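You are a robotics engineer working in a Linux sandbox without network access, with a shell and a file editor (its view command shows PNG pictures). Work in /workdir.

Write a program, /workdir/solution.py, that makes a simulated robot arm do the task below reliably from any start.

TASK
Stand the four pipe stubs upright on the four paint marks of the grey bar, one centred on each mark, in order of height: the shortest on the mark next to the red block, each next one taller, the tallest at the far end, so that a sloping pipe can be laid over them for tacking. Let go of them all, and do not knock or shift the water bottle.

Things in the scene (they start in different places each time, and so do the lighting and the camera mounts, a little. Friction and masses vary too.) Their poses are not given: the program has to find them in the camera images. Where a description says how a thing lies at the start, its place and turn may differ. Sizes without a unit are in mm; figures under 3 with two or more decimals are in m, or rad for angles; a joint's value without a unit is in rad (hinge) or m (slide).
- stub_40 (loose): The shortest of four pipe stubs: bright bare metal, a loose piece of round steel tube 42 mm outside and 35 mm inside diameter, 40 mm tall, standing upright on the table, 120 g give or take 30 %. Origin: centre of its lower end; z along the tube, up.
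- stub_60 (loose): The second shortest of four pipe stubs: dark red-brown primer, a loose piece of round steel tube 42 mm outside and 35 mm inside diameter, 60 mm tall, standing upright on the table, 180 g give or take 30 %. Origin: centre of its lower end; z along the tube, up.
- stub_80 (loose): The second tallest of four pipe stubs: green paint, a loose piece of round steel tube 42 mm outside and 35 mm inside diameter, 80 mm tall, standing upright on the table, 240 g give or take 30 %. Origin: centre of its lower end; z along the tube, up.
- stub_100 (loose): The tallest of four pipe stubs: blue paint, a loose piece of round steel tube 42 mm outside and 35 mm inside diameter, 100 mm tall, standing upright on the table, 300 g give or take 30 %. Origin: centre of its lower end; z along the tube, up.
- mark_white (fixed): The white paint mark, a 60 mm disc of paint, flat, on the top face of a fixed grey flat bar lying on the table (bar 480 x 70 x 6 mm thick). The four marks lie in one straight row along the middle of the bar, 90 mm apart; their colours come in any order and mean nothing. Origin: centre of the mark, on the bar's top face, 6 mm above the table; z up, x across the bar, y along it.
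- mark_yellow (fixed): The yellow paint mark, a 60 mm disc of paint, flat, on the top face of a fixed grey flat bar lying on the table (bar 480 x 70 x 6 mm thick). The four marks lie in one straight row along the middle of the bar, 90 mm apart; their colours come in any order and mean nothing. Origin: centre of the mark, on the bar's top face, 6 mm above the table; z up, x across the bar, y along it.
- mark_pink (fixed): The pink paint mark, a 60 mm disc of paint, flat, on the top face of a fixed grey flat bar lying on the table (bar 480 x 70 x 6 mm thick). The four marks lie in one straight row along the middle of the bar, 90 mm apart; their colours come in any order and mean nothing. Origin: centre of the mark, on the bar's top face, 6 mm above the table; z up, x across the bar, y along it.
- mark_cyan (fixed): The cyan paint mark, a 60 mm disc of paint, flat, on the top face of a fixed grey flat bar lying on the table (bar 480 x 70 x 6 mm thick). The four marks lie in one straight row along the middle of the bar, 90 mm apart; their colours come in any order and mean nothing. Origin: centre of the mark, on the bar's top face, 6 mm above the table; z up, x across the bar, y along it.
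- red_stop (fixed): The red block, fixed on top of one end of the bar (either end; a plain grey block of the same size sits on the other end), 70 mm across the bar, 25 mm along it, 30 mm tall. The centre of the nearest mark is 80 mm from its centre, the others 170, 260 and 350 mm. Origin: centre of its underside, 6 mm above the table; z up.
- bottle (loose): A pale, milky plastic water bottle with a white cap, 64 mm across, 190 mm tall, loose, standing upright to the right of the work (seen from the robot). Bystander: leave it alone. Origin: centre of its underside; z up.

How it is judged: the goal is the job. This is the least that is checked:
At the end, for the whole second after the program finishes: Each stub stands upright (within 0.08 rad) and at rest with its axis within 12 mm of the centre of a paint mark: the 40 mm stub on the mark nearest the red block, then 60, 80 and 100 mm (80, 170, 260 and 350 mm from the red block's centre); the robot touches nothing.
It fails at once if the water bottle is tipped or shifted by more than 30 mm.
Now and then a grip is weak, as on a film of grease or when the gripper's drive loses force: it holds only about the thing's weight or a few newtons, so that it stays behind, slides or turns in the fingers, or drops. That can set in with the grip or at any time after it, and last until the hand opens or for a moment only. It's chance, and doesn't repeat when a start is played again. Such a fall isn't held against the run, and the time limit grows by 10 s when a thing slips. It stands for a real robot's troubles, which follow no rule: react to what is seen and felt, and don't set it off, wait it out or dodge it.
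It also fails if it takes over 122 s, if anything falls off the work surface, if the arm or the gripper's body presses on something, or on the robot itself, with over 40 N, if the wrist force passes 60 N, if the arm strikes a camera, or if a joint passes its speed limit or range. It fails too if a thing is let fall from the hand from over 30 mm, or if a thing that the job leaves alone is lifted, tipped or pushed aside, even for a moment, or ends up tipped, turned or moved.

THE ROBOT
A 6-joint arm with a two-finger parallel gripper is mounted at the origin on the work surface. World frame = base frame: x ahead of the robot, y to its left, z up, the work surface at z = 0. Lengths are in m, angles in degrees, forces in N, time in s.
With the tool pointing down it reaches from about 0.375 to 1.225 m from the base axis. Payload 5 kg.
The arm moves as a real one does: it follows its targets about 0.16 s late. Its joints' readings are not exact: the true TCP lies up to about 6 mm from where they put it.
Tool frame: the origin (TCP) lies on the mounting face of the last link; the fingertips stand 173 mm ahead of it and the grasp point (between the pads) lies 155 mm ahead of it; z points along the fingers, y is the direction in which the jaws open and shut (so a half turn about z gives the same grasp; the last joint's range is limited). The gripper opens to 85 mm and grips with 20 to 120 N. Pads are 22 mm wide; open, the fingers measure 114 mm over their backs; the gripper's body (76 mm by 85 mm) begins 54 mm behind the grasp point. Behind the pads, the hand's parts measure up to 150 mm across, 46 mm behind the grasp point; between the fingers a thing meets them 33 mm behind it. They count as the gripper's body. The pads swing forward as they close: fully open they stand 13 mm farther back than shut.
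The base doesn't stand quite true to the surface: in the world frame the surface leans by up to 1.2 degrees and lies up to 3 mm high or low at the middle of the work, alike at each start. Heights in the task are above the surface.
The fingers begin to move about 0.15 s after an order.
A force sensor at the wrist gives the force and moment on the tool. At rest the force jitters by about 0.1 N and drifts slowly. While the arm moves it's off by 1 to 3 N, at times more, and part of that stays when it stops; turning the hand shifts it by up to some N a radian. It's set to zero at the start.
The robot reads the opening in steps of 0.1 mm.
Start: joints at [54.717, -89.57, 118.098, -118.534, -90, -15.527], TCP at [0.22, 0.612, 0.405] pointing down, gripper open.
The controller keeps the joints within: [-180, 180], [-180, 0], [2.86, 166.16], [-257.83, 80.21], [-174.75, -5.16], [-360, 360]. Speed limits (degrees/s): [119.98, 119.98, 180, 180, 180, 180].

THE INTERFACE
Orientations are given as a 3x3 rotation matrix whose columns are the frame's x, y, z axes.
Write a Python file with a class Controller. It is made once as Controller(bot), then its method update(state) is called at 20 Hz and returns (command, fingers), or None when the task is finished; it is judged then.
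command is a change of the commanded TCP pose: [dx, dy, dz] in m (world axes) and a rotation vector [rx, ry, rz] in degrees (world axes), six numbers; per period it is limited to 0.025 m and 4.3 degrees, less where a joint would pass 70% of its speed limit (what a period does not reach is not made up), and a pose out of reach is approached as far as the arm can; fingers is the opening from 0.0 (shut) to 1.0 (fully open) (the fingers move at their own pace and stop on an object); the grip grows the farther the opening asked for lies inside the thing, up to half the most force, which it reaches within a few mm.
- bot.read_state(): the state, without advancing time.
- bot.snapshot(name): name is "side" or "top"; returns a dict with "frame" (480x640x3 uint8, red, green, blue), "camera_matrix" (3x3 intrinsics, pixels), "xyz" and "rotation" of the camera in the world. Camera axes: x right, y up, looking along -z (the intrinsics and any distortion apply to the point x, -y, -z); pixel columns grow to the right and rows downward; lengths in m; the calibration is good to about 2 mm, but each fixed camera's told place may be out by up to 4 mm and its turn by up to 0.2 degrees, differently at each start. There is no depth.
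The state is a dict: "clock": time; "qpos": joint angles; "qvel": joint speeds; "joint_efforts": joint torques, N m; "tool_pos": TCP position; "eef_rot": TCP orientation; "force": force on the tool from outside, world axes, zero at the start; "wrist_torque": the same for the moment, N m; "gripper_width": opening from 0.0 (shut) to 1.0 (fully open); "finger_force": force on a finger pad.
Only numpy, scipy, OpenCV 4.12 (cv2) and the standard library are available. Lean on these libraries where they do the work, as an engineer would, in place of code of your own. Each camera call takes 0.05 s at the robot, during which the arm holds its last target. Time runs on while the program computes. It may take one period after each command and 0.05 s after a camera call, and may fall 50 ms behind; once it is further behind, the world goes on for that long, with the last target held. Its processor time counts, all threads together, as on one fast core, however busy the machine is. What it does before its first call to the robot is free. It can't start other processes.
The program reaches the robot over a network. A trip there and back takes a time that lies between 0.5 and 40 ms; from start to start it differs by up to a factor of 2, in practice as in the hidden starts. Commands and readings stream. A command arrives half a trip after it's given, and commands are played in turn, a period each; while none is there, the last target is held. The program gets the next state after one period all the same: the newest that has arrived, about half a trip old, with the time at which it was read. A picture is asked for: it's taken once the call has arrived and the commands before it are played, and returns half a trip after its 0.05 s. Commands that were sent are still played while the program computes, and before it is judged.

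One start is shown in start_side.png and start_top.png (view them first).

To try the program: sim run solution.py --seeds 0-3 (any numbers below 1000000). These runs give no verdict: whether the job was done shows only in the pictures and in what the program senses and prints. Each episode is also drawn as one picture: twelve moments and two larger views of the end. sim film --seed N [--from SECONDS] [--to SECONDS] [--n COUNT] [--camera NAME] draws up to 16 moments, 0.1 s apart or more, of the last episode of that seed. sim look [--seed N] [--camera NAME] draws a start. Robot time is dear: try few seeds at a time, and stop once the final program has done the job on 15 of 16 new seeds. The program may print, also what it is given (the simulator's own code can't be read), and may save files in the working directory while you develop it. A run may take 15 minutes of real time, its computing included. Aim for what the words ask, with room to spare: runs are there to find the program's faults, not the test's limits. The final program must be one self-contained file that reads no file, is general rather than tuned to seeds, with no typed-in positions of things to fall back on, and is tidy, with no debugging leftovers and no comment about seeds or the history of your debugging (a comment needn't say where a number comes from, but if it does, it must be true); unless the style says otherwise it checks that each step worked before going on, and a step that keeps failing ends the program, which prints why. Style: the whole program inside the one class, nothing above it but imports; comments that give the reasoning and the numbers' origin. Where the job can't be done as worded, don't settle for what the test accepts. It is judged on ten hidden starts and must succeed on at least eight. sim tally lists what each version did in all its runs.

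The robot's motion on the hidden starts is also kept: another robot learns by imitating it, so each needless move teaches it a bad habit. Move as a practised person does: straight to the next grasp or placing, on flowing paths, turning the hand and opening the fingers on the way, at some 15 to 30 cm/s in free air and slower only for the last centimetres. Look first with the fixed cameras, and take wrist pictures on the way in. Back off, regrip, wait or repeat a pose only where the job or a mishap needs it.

View /workdir/start_side.png

View /workdir/start_top.png

```bash
cd /workdir; ls -la; sim --help; sim run --help; sim look --help; sim film --help; nproc; python3 -c "import cv2,scipy,numpy;print(cv2.__version__,scipy.__version__,numpy.__version__)"
```

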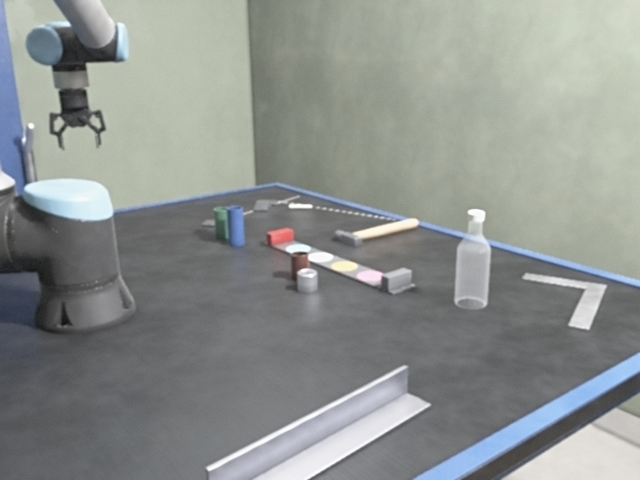

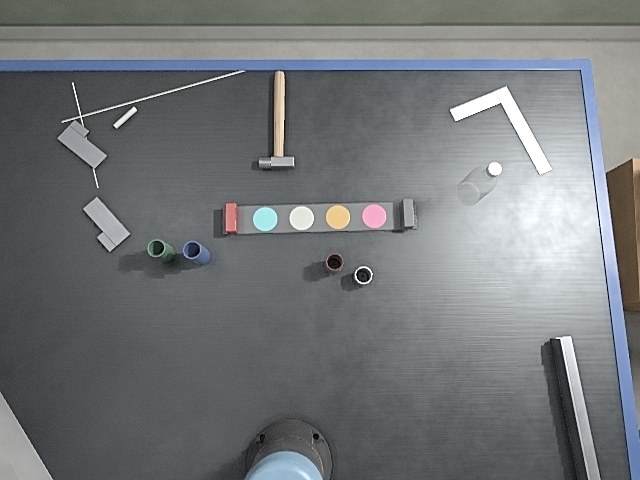

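```text
total 760
drwxr-xr-x  3 agent agent   4096 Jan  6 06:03 .
drwxr-xr-x 23 root  root    4096 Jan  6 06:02 ..
drwxr-xr-x  2 agent agent   4096 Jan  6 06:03 pics
-rw-r--r--  1 agent agent 360004 Jan  1  1970 start_side.png
-rw-r--r--  1 agent agent 403937 Jan  1  1970 start_top.png
usage: sim [-h] {run,look,film,tally} ...

positional arguments:
  {run,look,film,tally}

options:
  -h, --help            show this help message and exit
usage: sim run [-h] [--seeds SEEDS] [--film] program

positional arguments:
  program

options:
  -h, --help     show this help message and exit
  --seeds SEEDS
  --film
usage: sim look [-h] [--seed SEED] [--camera CAMERA]

options:
  -h, --help       show this help message and exit
  --seed SEED
  --camera CAMERA
usage: sim film [-h] [--seed SEED] [--from START] [--to STOP] [--n N]
                [--camera CAMERA]

options:
  -h, --help       show this help message and exit
  --seed SEED
  --from START
  --to STOP
  --n N
  --camera CAMERA
4
4.12.0 1.16.1 2.3.5
```

```bash
cd /workdir; mkdir -p data; cat > grab.py <<'E'
import numpy as np, pickle, time, os
class Controller:
    def __init__(s, bot):
        s.bot=bot
    def update(s, st):
        d={'st':st}
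        for n in ('top','side'):
            d[n]=[s.bot.snapshot(n) for _ in range(2)]
        k=len(os.listdir('/workdir/data'))
        pickle.dump(d,open('/workdir/data/g%02d.pkl'%k,'wb'))
        print(k,st)
        for n in ('top','side'): print({a:b for a,b in d[n][0].items() if a!='frame'})
        return None
E
sim run grab.py --seeds 0-0; ls data pics; sim look --seed 1; ls pics
```

```text
seed 0: ran (1.65 s)
  peaks (forces smoothed over 0.04 s; joint_speed as a share of its limit): {'wrist_N': 0.03, 'joint_speed': 0.0}
  printed:
    0 {'clock': 0.0, 'qpos': array([  54.71729025,  -89.57057353,  118.09838769, -118.53345204,
            -90.0001424 ,  -15.52761716]), 'qvel': array([ 0.07435835, -0.05094434, -0.14160795, -0.06252198, -0.12478286,
           -0.01240584]), 'joint_efforts': array([ 1.02961233e+00, -4.35048692e+01, -4.10680728e+01, -4.11835502e+00,
            2.64826191e-02,  9.93498098e-03]), 'tool_pos': array([0.21970725, 0.61174245, 0.40474337]), 'eef_rot': array([[ 3.38000368e-01,  9.41145976e-01,  5.88654116e-05],
           [ 9.41145973e-01, -3.38000372e-01,  7.88891170e-05],
           [ 9.41427061e-05,  2.87363945e-05, -9.99999995e-01]]), 'force': array([0., 0., 0.]), 'wrist_torque': array([-8.80442627e-05, -1.23881090e-03,  7.49369599e-04]), 'finger_force': 0.0, 'gripper_width': 0.9993676814988289}
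    {'camera_matrix': array([[482.00646657,   0.        , 318.46065677],
           [  0.        , 482.00646657, 237.1934589 ],
           [  0.        ,   0.        ,   1.        ]]), 'xyz': array([ 0.27054494, -0.07279388,  1.15545988]), 'rotation': array([[-0.0058161 ,  0.9768834 , -0.21369371],
           [-0.99995758, -0.00720801, -0.00573498],
           [-0.00714271,  0.21365129,  0.97688388]])}
    {'camera_matrix': array([[645.95328391,   0.        , 311.81683416],
           [  0.        , 645.95328391, 250.66582403],
           [  0.        ,   0.        ,   1.        ]]), 'xyz': array([-0.35085047, -1.23624127,  0.45428903]), 'rotation': array([[ 0.80572107,  0.14642156, -0.57391138],
           [-0.59195168,  0.23206149, -0.77184239],
           [ 0.02016837,  0.96161749,  0.27365132]])}
1 run
data:
g00.pkl

pics:
picture: /workdir/pics/look_1.png
look_1.png
```

```bash
cd /workdir; sim run grab.py --seeds 1-11 | grep -v '^ ' ; cat > mont.py <<'E'
import pickle,cv2,numpy as np,glob
fs=sorted(glob.glob('data/g*.pkl'))
D=[pickle.load(open(f,'rb')) for f in fs]
for n in('top','side'):
    ims=[d[n][0]['frame'][:,:,::-1] for d in D]
    cv2.imwrite(f'm_{n}.png',np.vstack([np.hstack(ims[i:i+3]) for i in range(0,12,3)]))
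    for d in D: print(n,d[n][0]['xyz'].round(3),d[n][0]['camera_matrix'][0].round(1),d[n][0]['rotation'][:,2].round(3), list(d[n][0].keys()))
E
python3 mont.py; ls pics
```

View /workdir/m_top.png

View /workdir/m_side.png

```text
seed 1: ran (1.6 s)
seed 2: ran (1.63 s)
seed 3: ran (1.64 s)
seed 4: ran (1.66 s)
seed 5: ran (1.61 s)
seed 6: ran (1.61 s)
seed 7: ran (1.65 s)
seed 8: ran (1.66 s)
seed 9: ran (1.62 s)
seed 10: ran (1.6 s)
seed 11: ran (1.6 s)
11 run
top [ 0.271 -0.073  1.155] [482.    0.  318.5] [-0.214 -0.006  0.977] ['frame', 'camera_matrix', 'xyz', 'rotation']
top [ 0.255 -0.063  1.178] [482.    0.  318.5] [-0.221 -0.008  0.975] ['frame', 'camera_matrix', 'xyz', 'rotation']
top [ 0.265 -0.045  1.181] [482.    0.  318.5] [-0.216  0.016  0.976] ['frame', 'camera_matrix', 'xyz', 'rotation']
top [ 0.278 -0.062  1.183] [482.    0.  318.5] [-0.187 -0.02   0.982] ['frame', 'camera_matrix', 'xyz', 'rotation']
top [ 0.256 -0.076  1.182] [482.    0.  318.5] [-0.223 -0.024  0.975] ['frame', 'camera_matrix', 'xyz', 'rotation']
top [ 0.264 -0.051  1.17 ] [482.    0.  318.5] [-0.209  0.01   0.978] ['frame', 'camera_matrix', 'xyz', 'rotation']
top [ 0.292 -0.077  1.171] [482.    0.  318.5] [-0.197 -0.008  0.98 ] ['frame', 'camera_matrix', 'xyz', 'rotation']
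top [ 0.286 -0.053  1.173] [482.    0.  318.5] [-0.197  0.016  0.98 ] ['frame', 'camera_matrix', 'xyz', 'rotation']
top [ 0.253 -0.071  1.161] [482.    0.  318.5] [-0.224 -0.026  0.974] ['frame', 'camera_matrix', 'xyz', 'rotation']
top [ 0.263 -0.064  1.182] [482.    0.  318.5] [-0.221 -0.004  0.975] ['frame', 'camera_matrix', 'xyz', 'rotation']
top [ 0.291 -0.071  1.188] [482.    0.  318.5] [-0.175 -0.001  0.985] ['frame', 'camera_matrix', 'xyz', 'rotation']
top [ 0.262 -0.071  1.188] [482.    0.  318.5] [-0.213 -0.022  0.977] ['frame', 'camera_matrix', 'xyz', 'rotation']
side [-0.351 -1.236  0.454] [646.    0.  311.8] [-0.574 -0.772  0.274] ['frame', 'camera_matrix', 'xyz', 'rotation']
side [-0.352 -1.222  0.469] [646.    0.  311.8] [-0.571 -0.77   0.284] ['frame', 'camera_matrix', 'xyz', 'rotation']
side [-0.356 -1.219  0.49 ] [646.    0.  311.8] [-0.581 -0.758  0.295] ['frame', 'camera_matrix', 'xyz', 'rotation']
side [-0.371 -1.214  0.454] [646.    0.  311.8] [-0.584 -0.765  0.27 ] ['frame', 'camera_matrix', 'xyz', 'rotation']
side [-0.336 -1.248  0.483] [646.    0.  311.8] [-0.55  -0.784  0.288] ['frame', 'camera_matrix', 'xyz', 'rotation']
side [-0.368 -1.225  0.473] [646.    0.  311.8] [-0.578 -0.77   0.269] ['frame', 'camera_matrix', 'xyz', 'rotation']
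side [-0.35  -1.238  0.466] [646.    0.  311.8] [-0.568 -0.778  0.268] ['frame', 'camera_matrix', 'xyz', 'rotation']
side [-0.336 -1.234  0.492] [646.    0.  311.8] [-0.562 -0.776  0.288] ['frame', 'camera_matrix', 'xyz', 'rotation']
side [-0.369 -1.242  0.473] [646.    0.  311.8] [-0.561 -0.776  0.289] ['frame', 'camera_matrix', 'xyz', 'rotation']
side [-0.338 -1.221  0.478] [646.    0.  311.8] [-0.568 -0.772  0.286] ['frame', 'camera_matrix', 'xyz', 'rotation']
side [-0.334 -1.219  0.492] [646.    0.  311.8] [-0.568 -0.77   0.291] ['frame', 'camera_matrix', 'xyz', 'rotation']
side [-0.346 -1.238  0.495] [646.    0.  311.8] [-0.547 -0.783  0.296] ['frame', 'camera_matrix', 'xyz', 'rotation']
look_1.png
```

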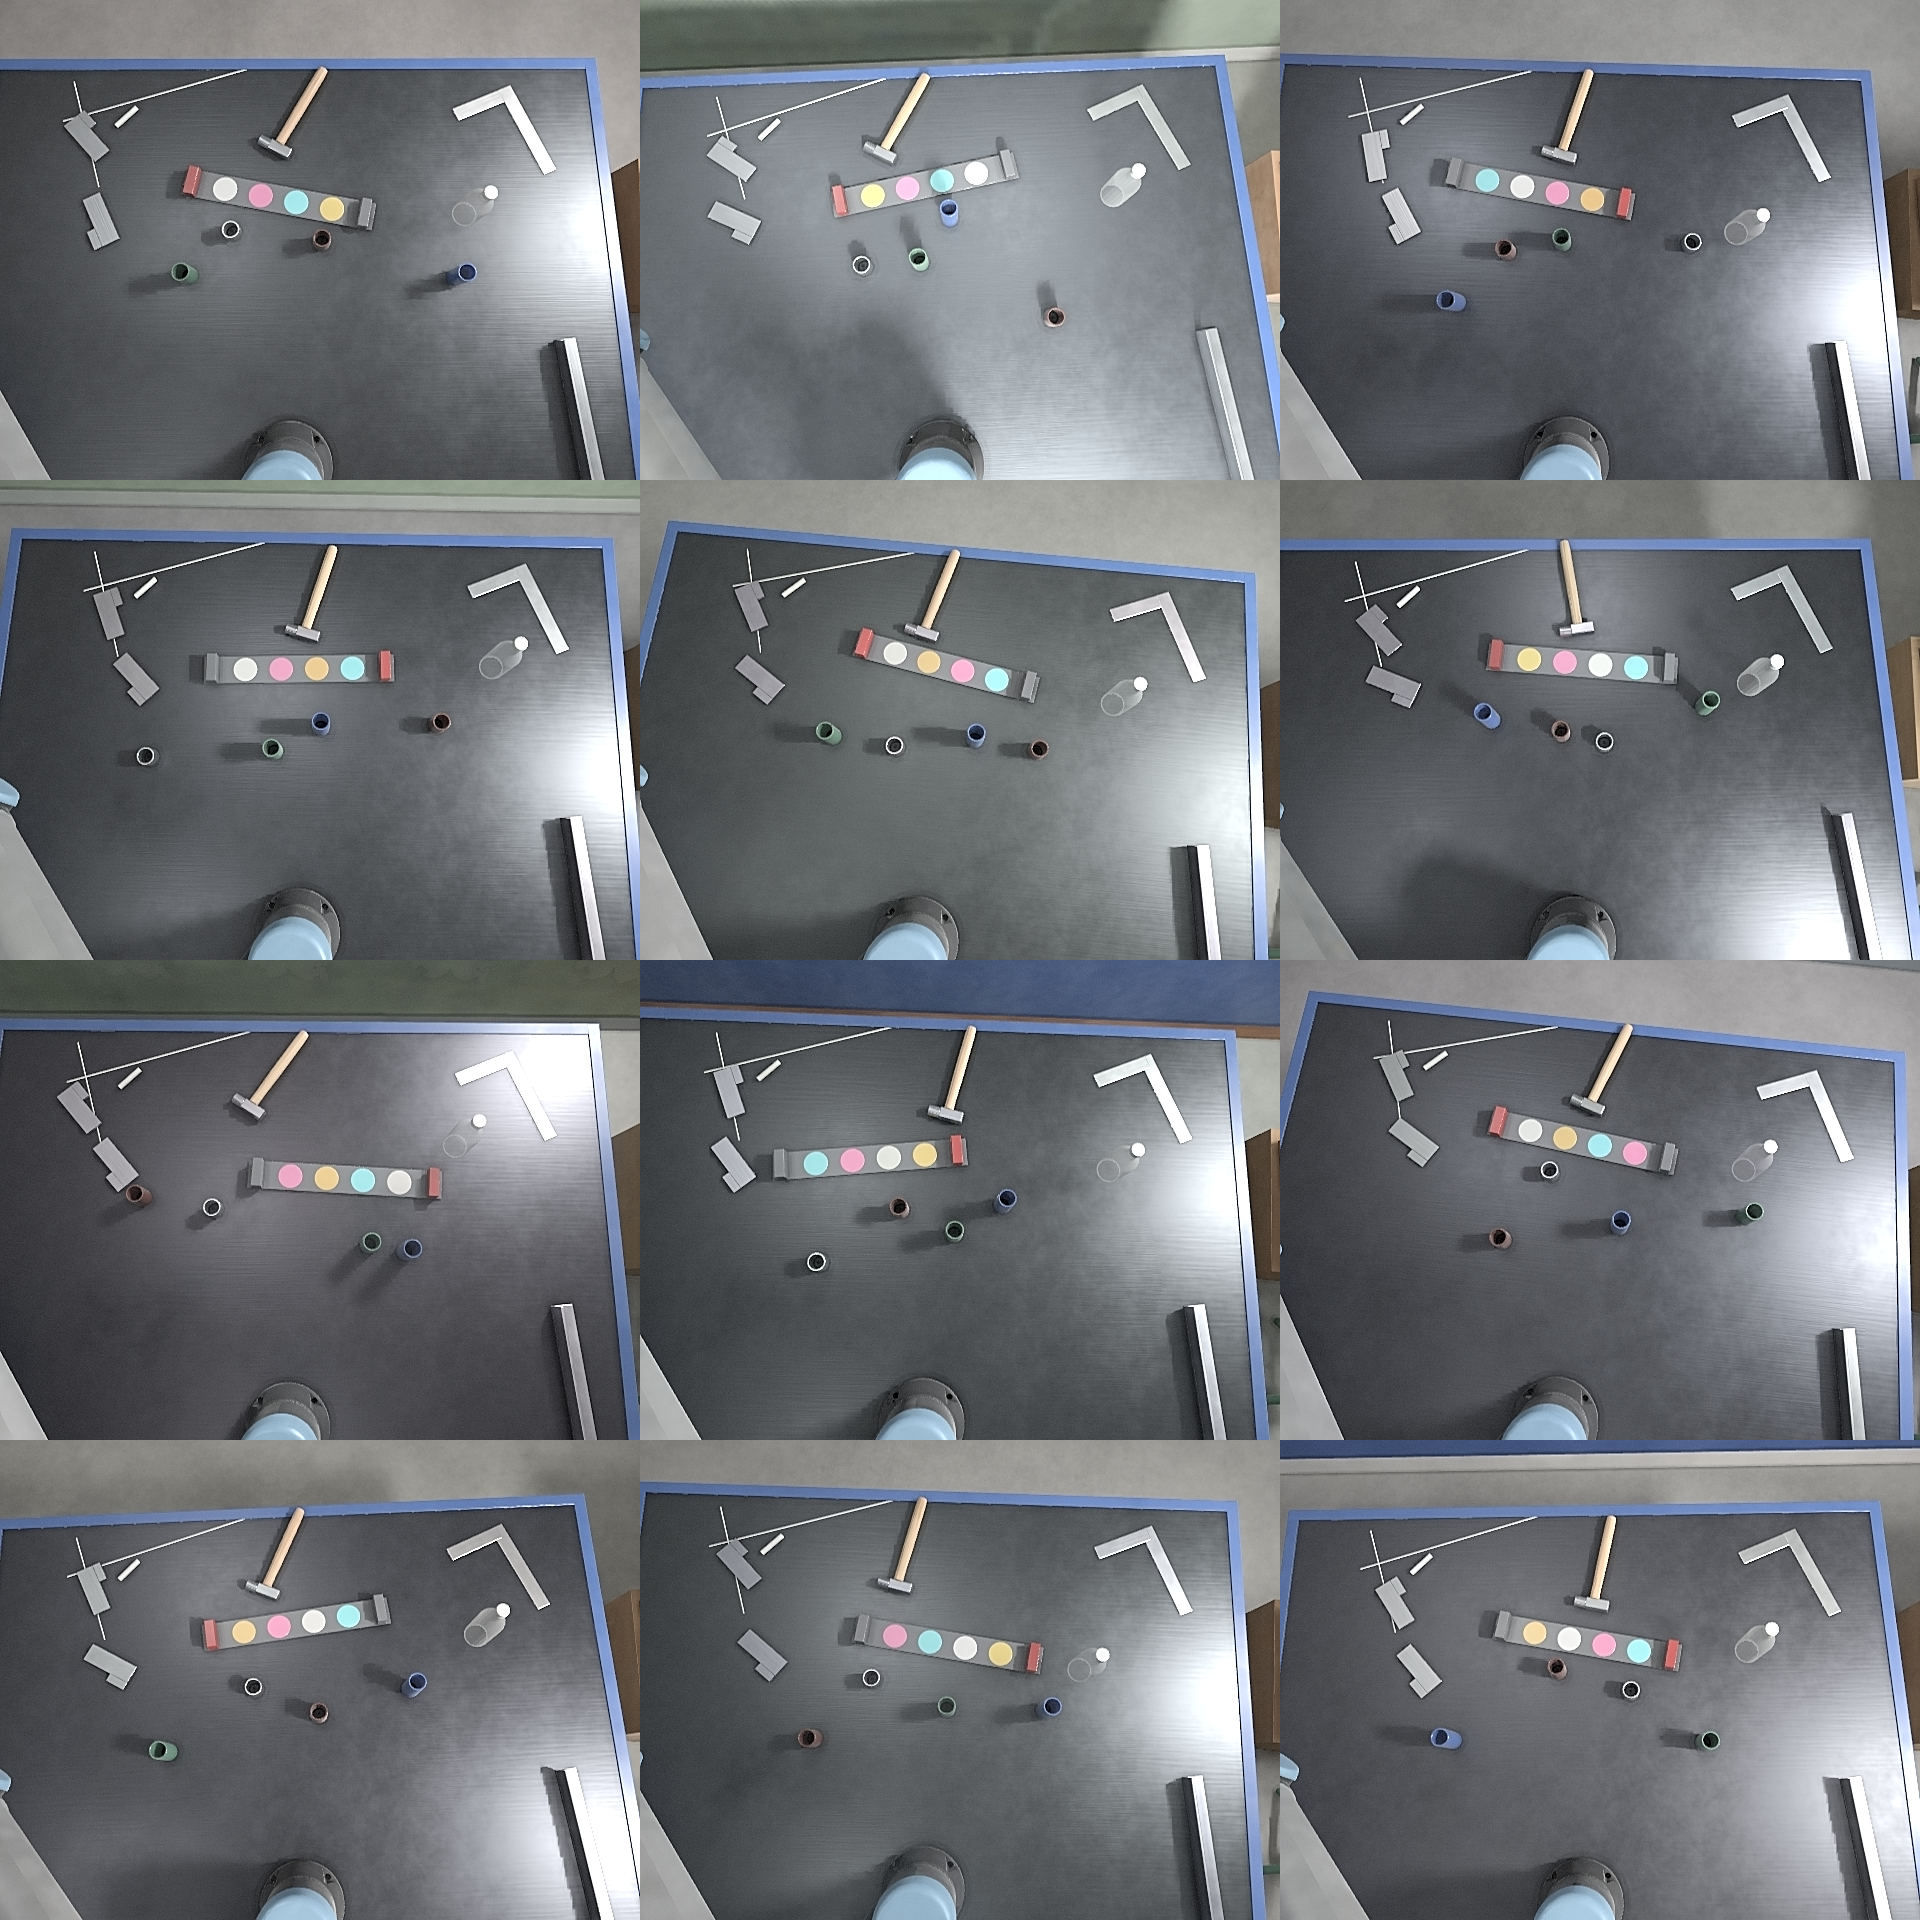

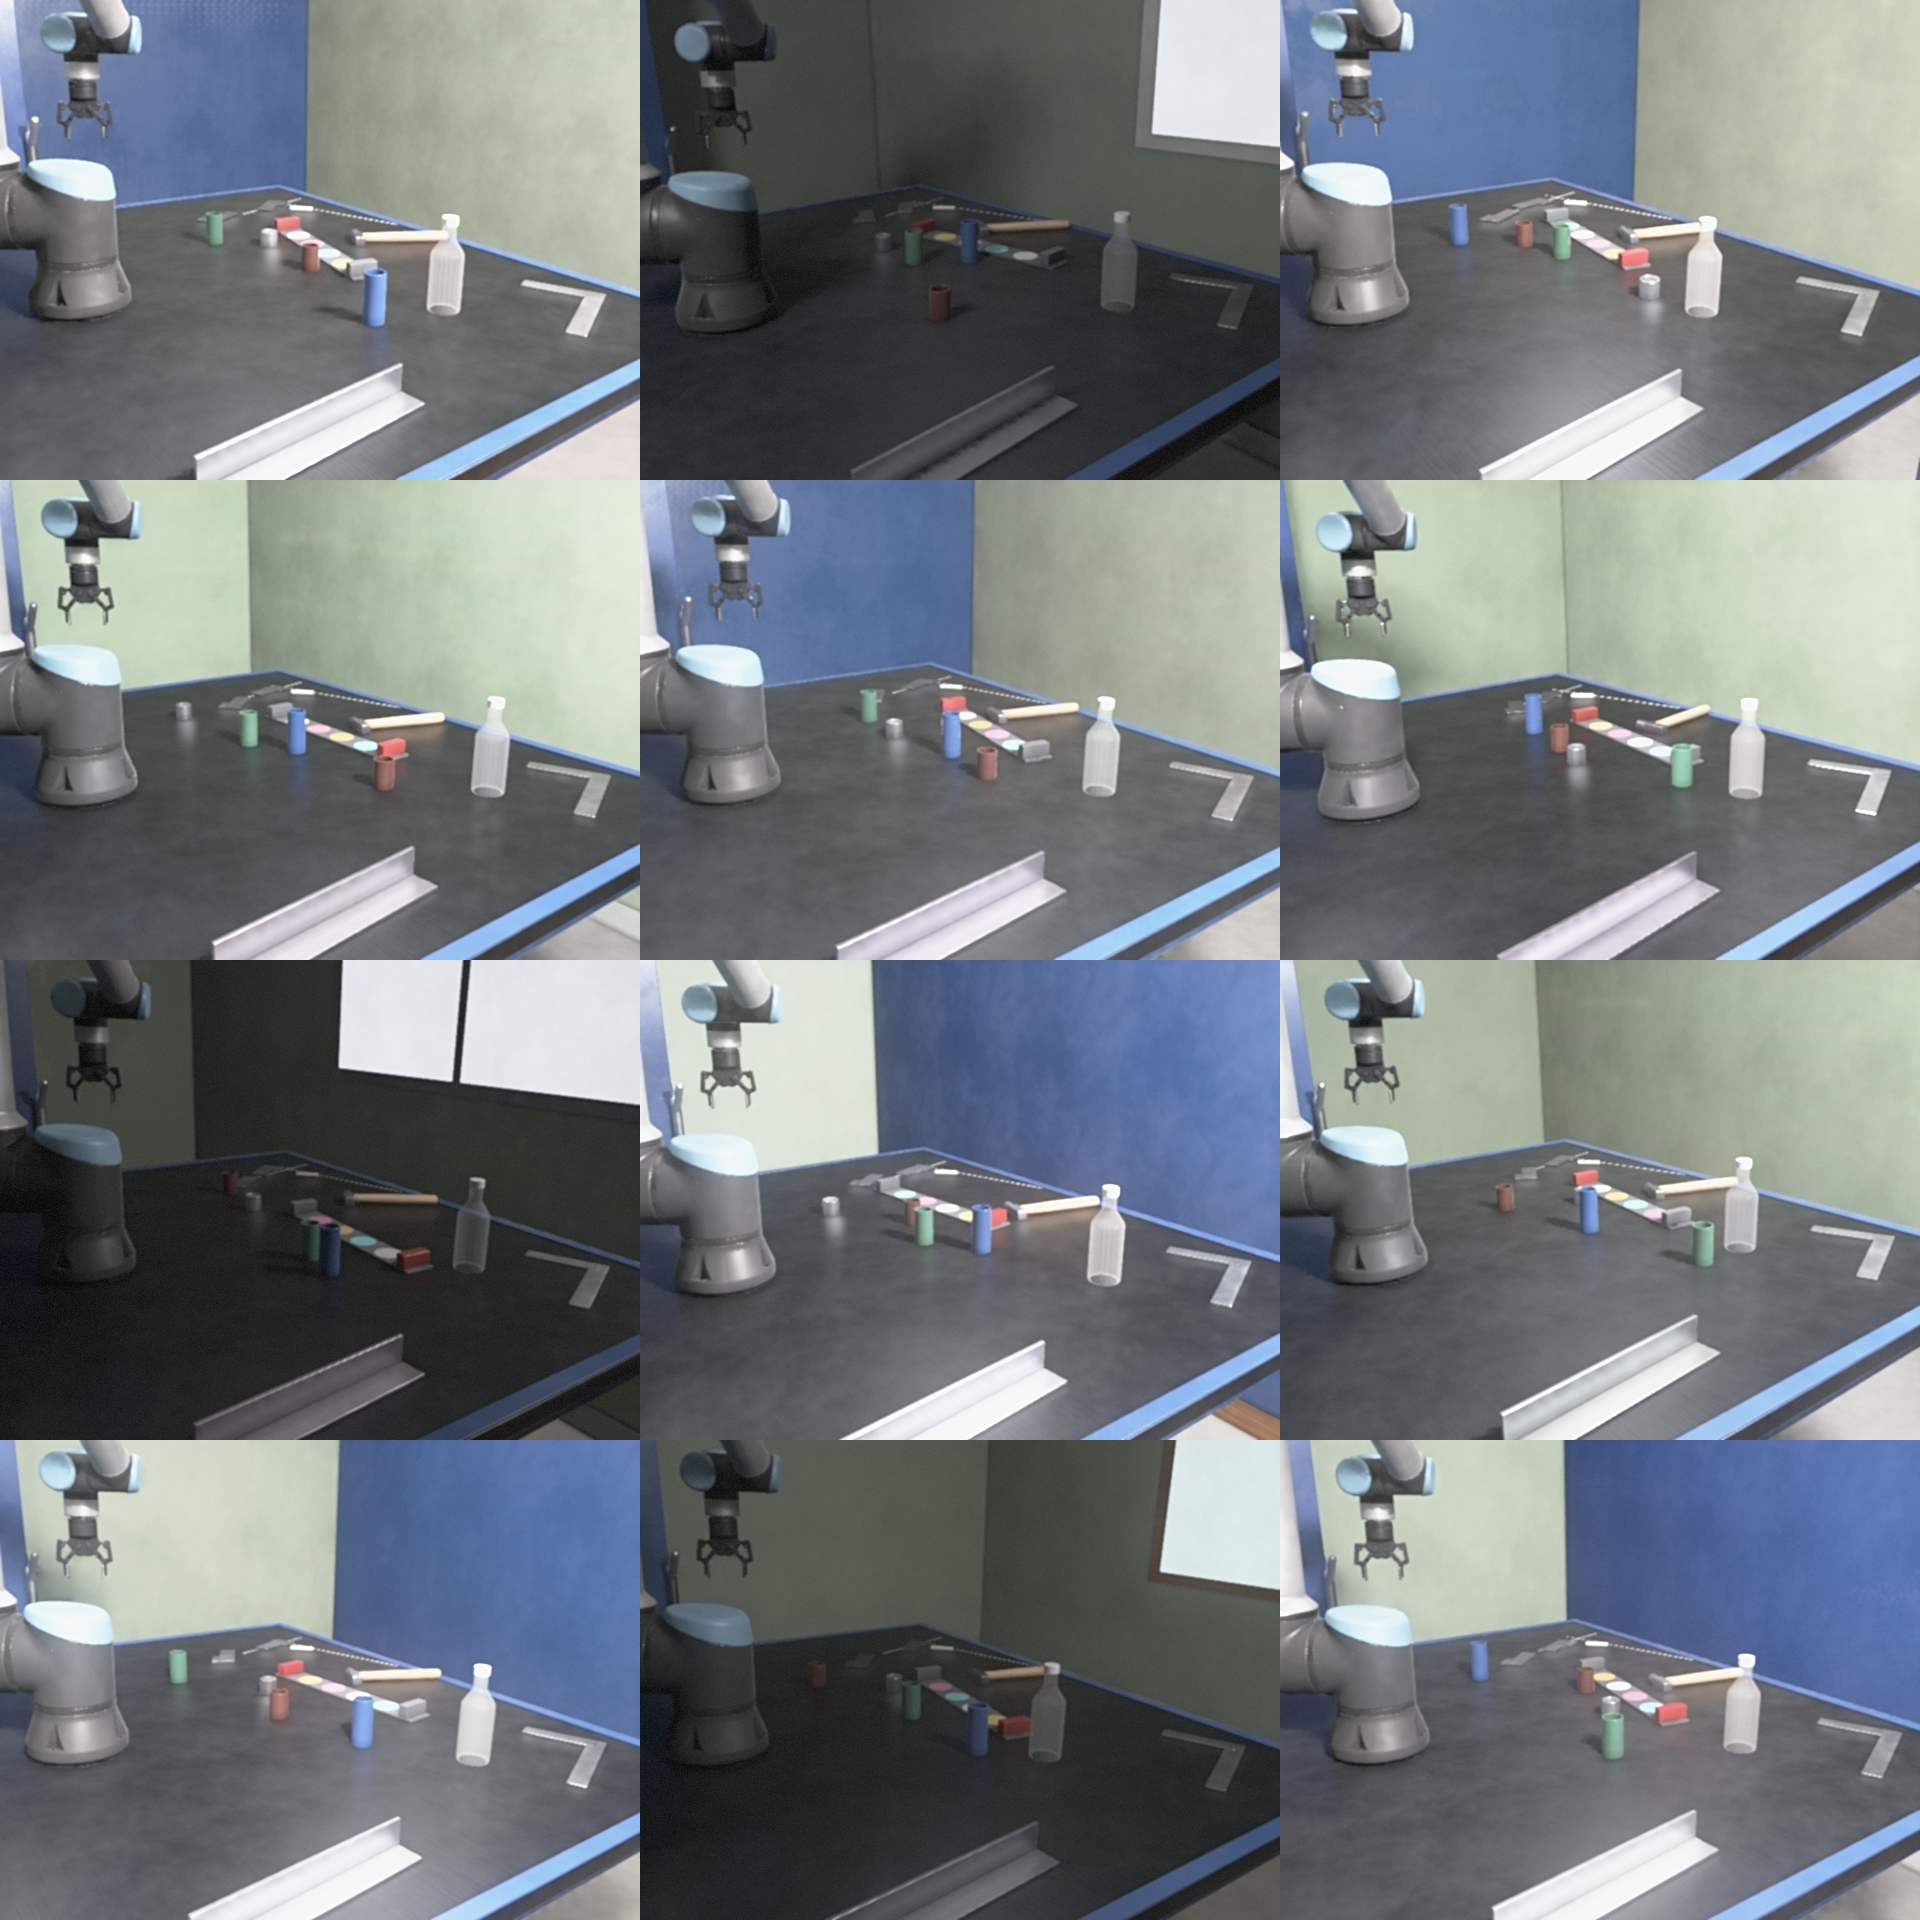

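```bash
cd /workdir; cat > z.py <<'E'
import pickle,cv2,numpy as np,glob
fs=sorted(glob.glob('data/g*.pkl'))
D=[pickle.load(open(f,'rb')) for f in fs]
ims=[cv2.resize(D[i]['top'][0]['frame'][150:330,110:520,::-1],None,fx=4,fy=4,interpolation=cv2.INTER_CUBIC) for i in (1,6,10)]
cv2.imwrite('z.png',np.vstack(ims))
for d in D[:7]:
  for n in ('top','side'):
    a,b=[x['frame'].astype(float) for x in d[n]]; print(n,(a-b).std()/1.414, a.mean(),b.mean())
E
python3 z.py
```

View /workdir/z.png

```text
top 2.344800566009088 114.45353515625 114.45275065104167
side 1.393027661466886 139.63519422743056 139.64013997395833
top 1.948147023106403 137.82681966145833 137.82380316840278
side 2.169635109014457 67.9805859375 67.98494683159723
top 2.3534090984212335 114.76168294270833 114.77131076388889
side 1.3997912513164725 140.40989366319445 140.41091688368056
top 2.415932540815231 111.19365668402777 111.1951953125
side 1.3973876576141708 143.39780056423612 143.39859049479168
top 2.203519442584438 123.85574327256944 123.85580729166666
side 1.4250170027162177 133.56604058159724 133.56580946180554
top 2.4315011440504866 108.95642686631945 108.95955078125
side 1.3539371525143058 149.0569411892361 149.05876085069445
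top 2.614770725717161 99.5122536892361 99.510283203125
side 2.590156612289592 67.74715277777777 67.74322374131944
```

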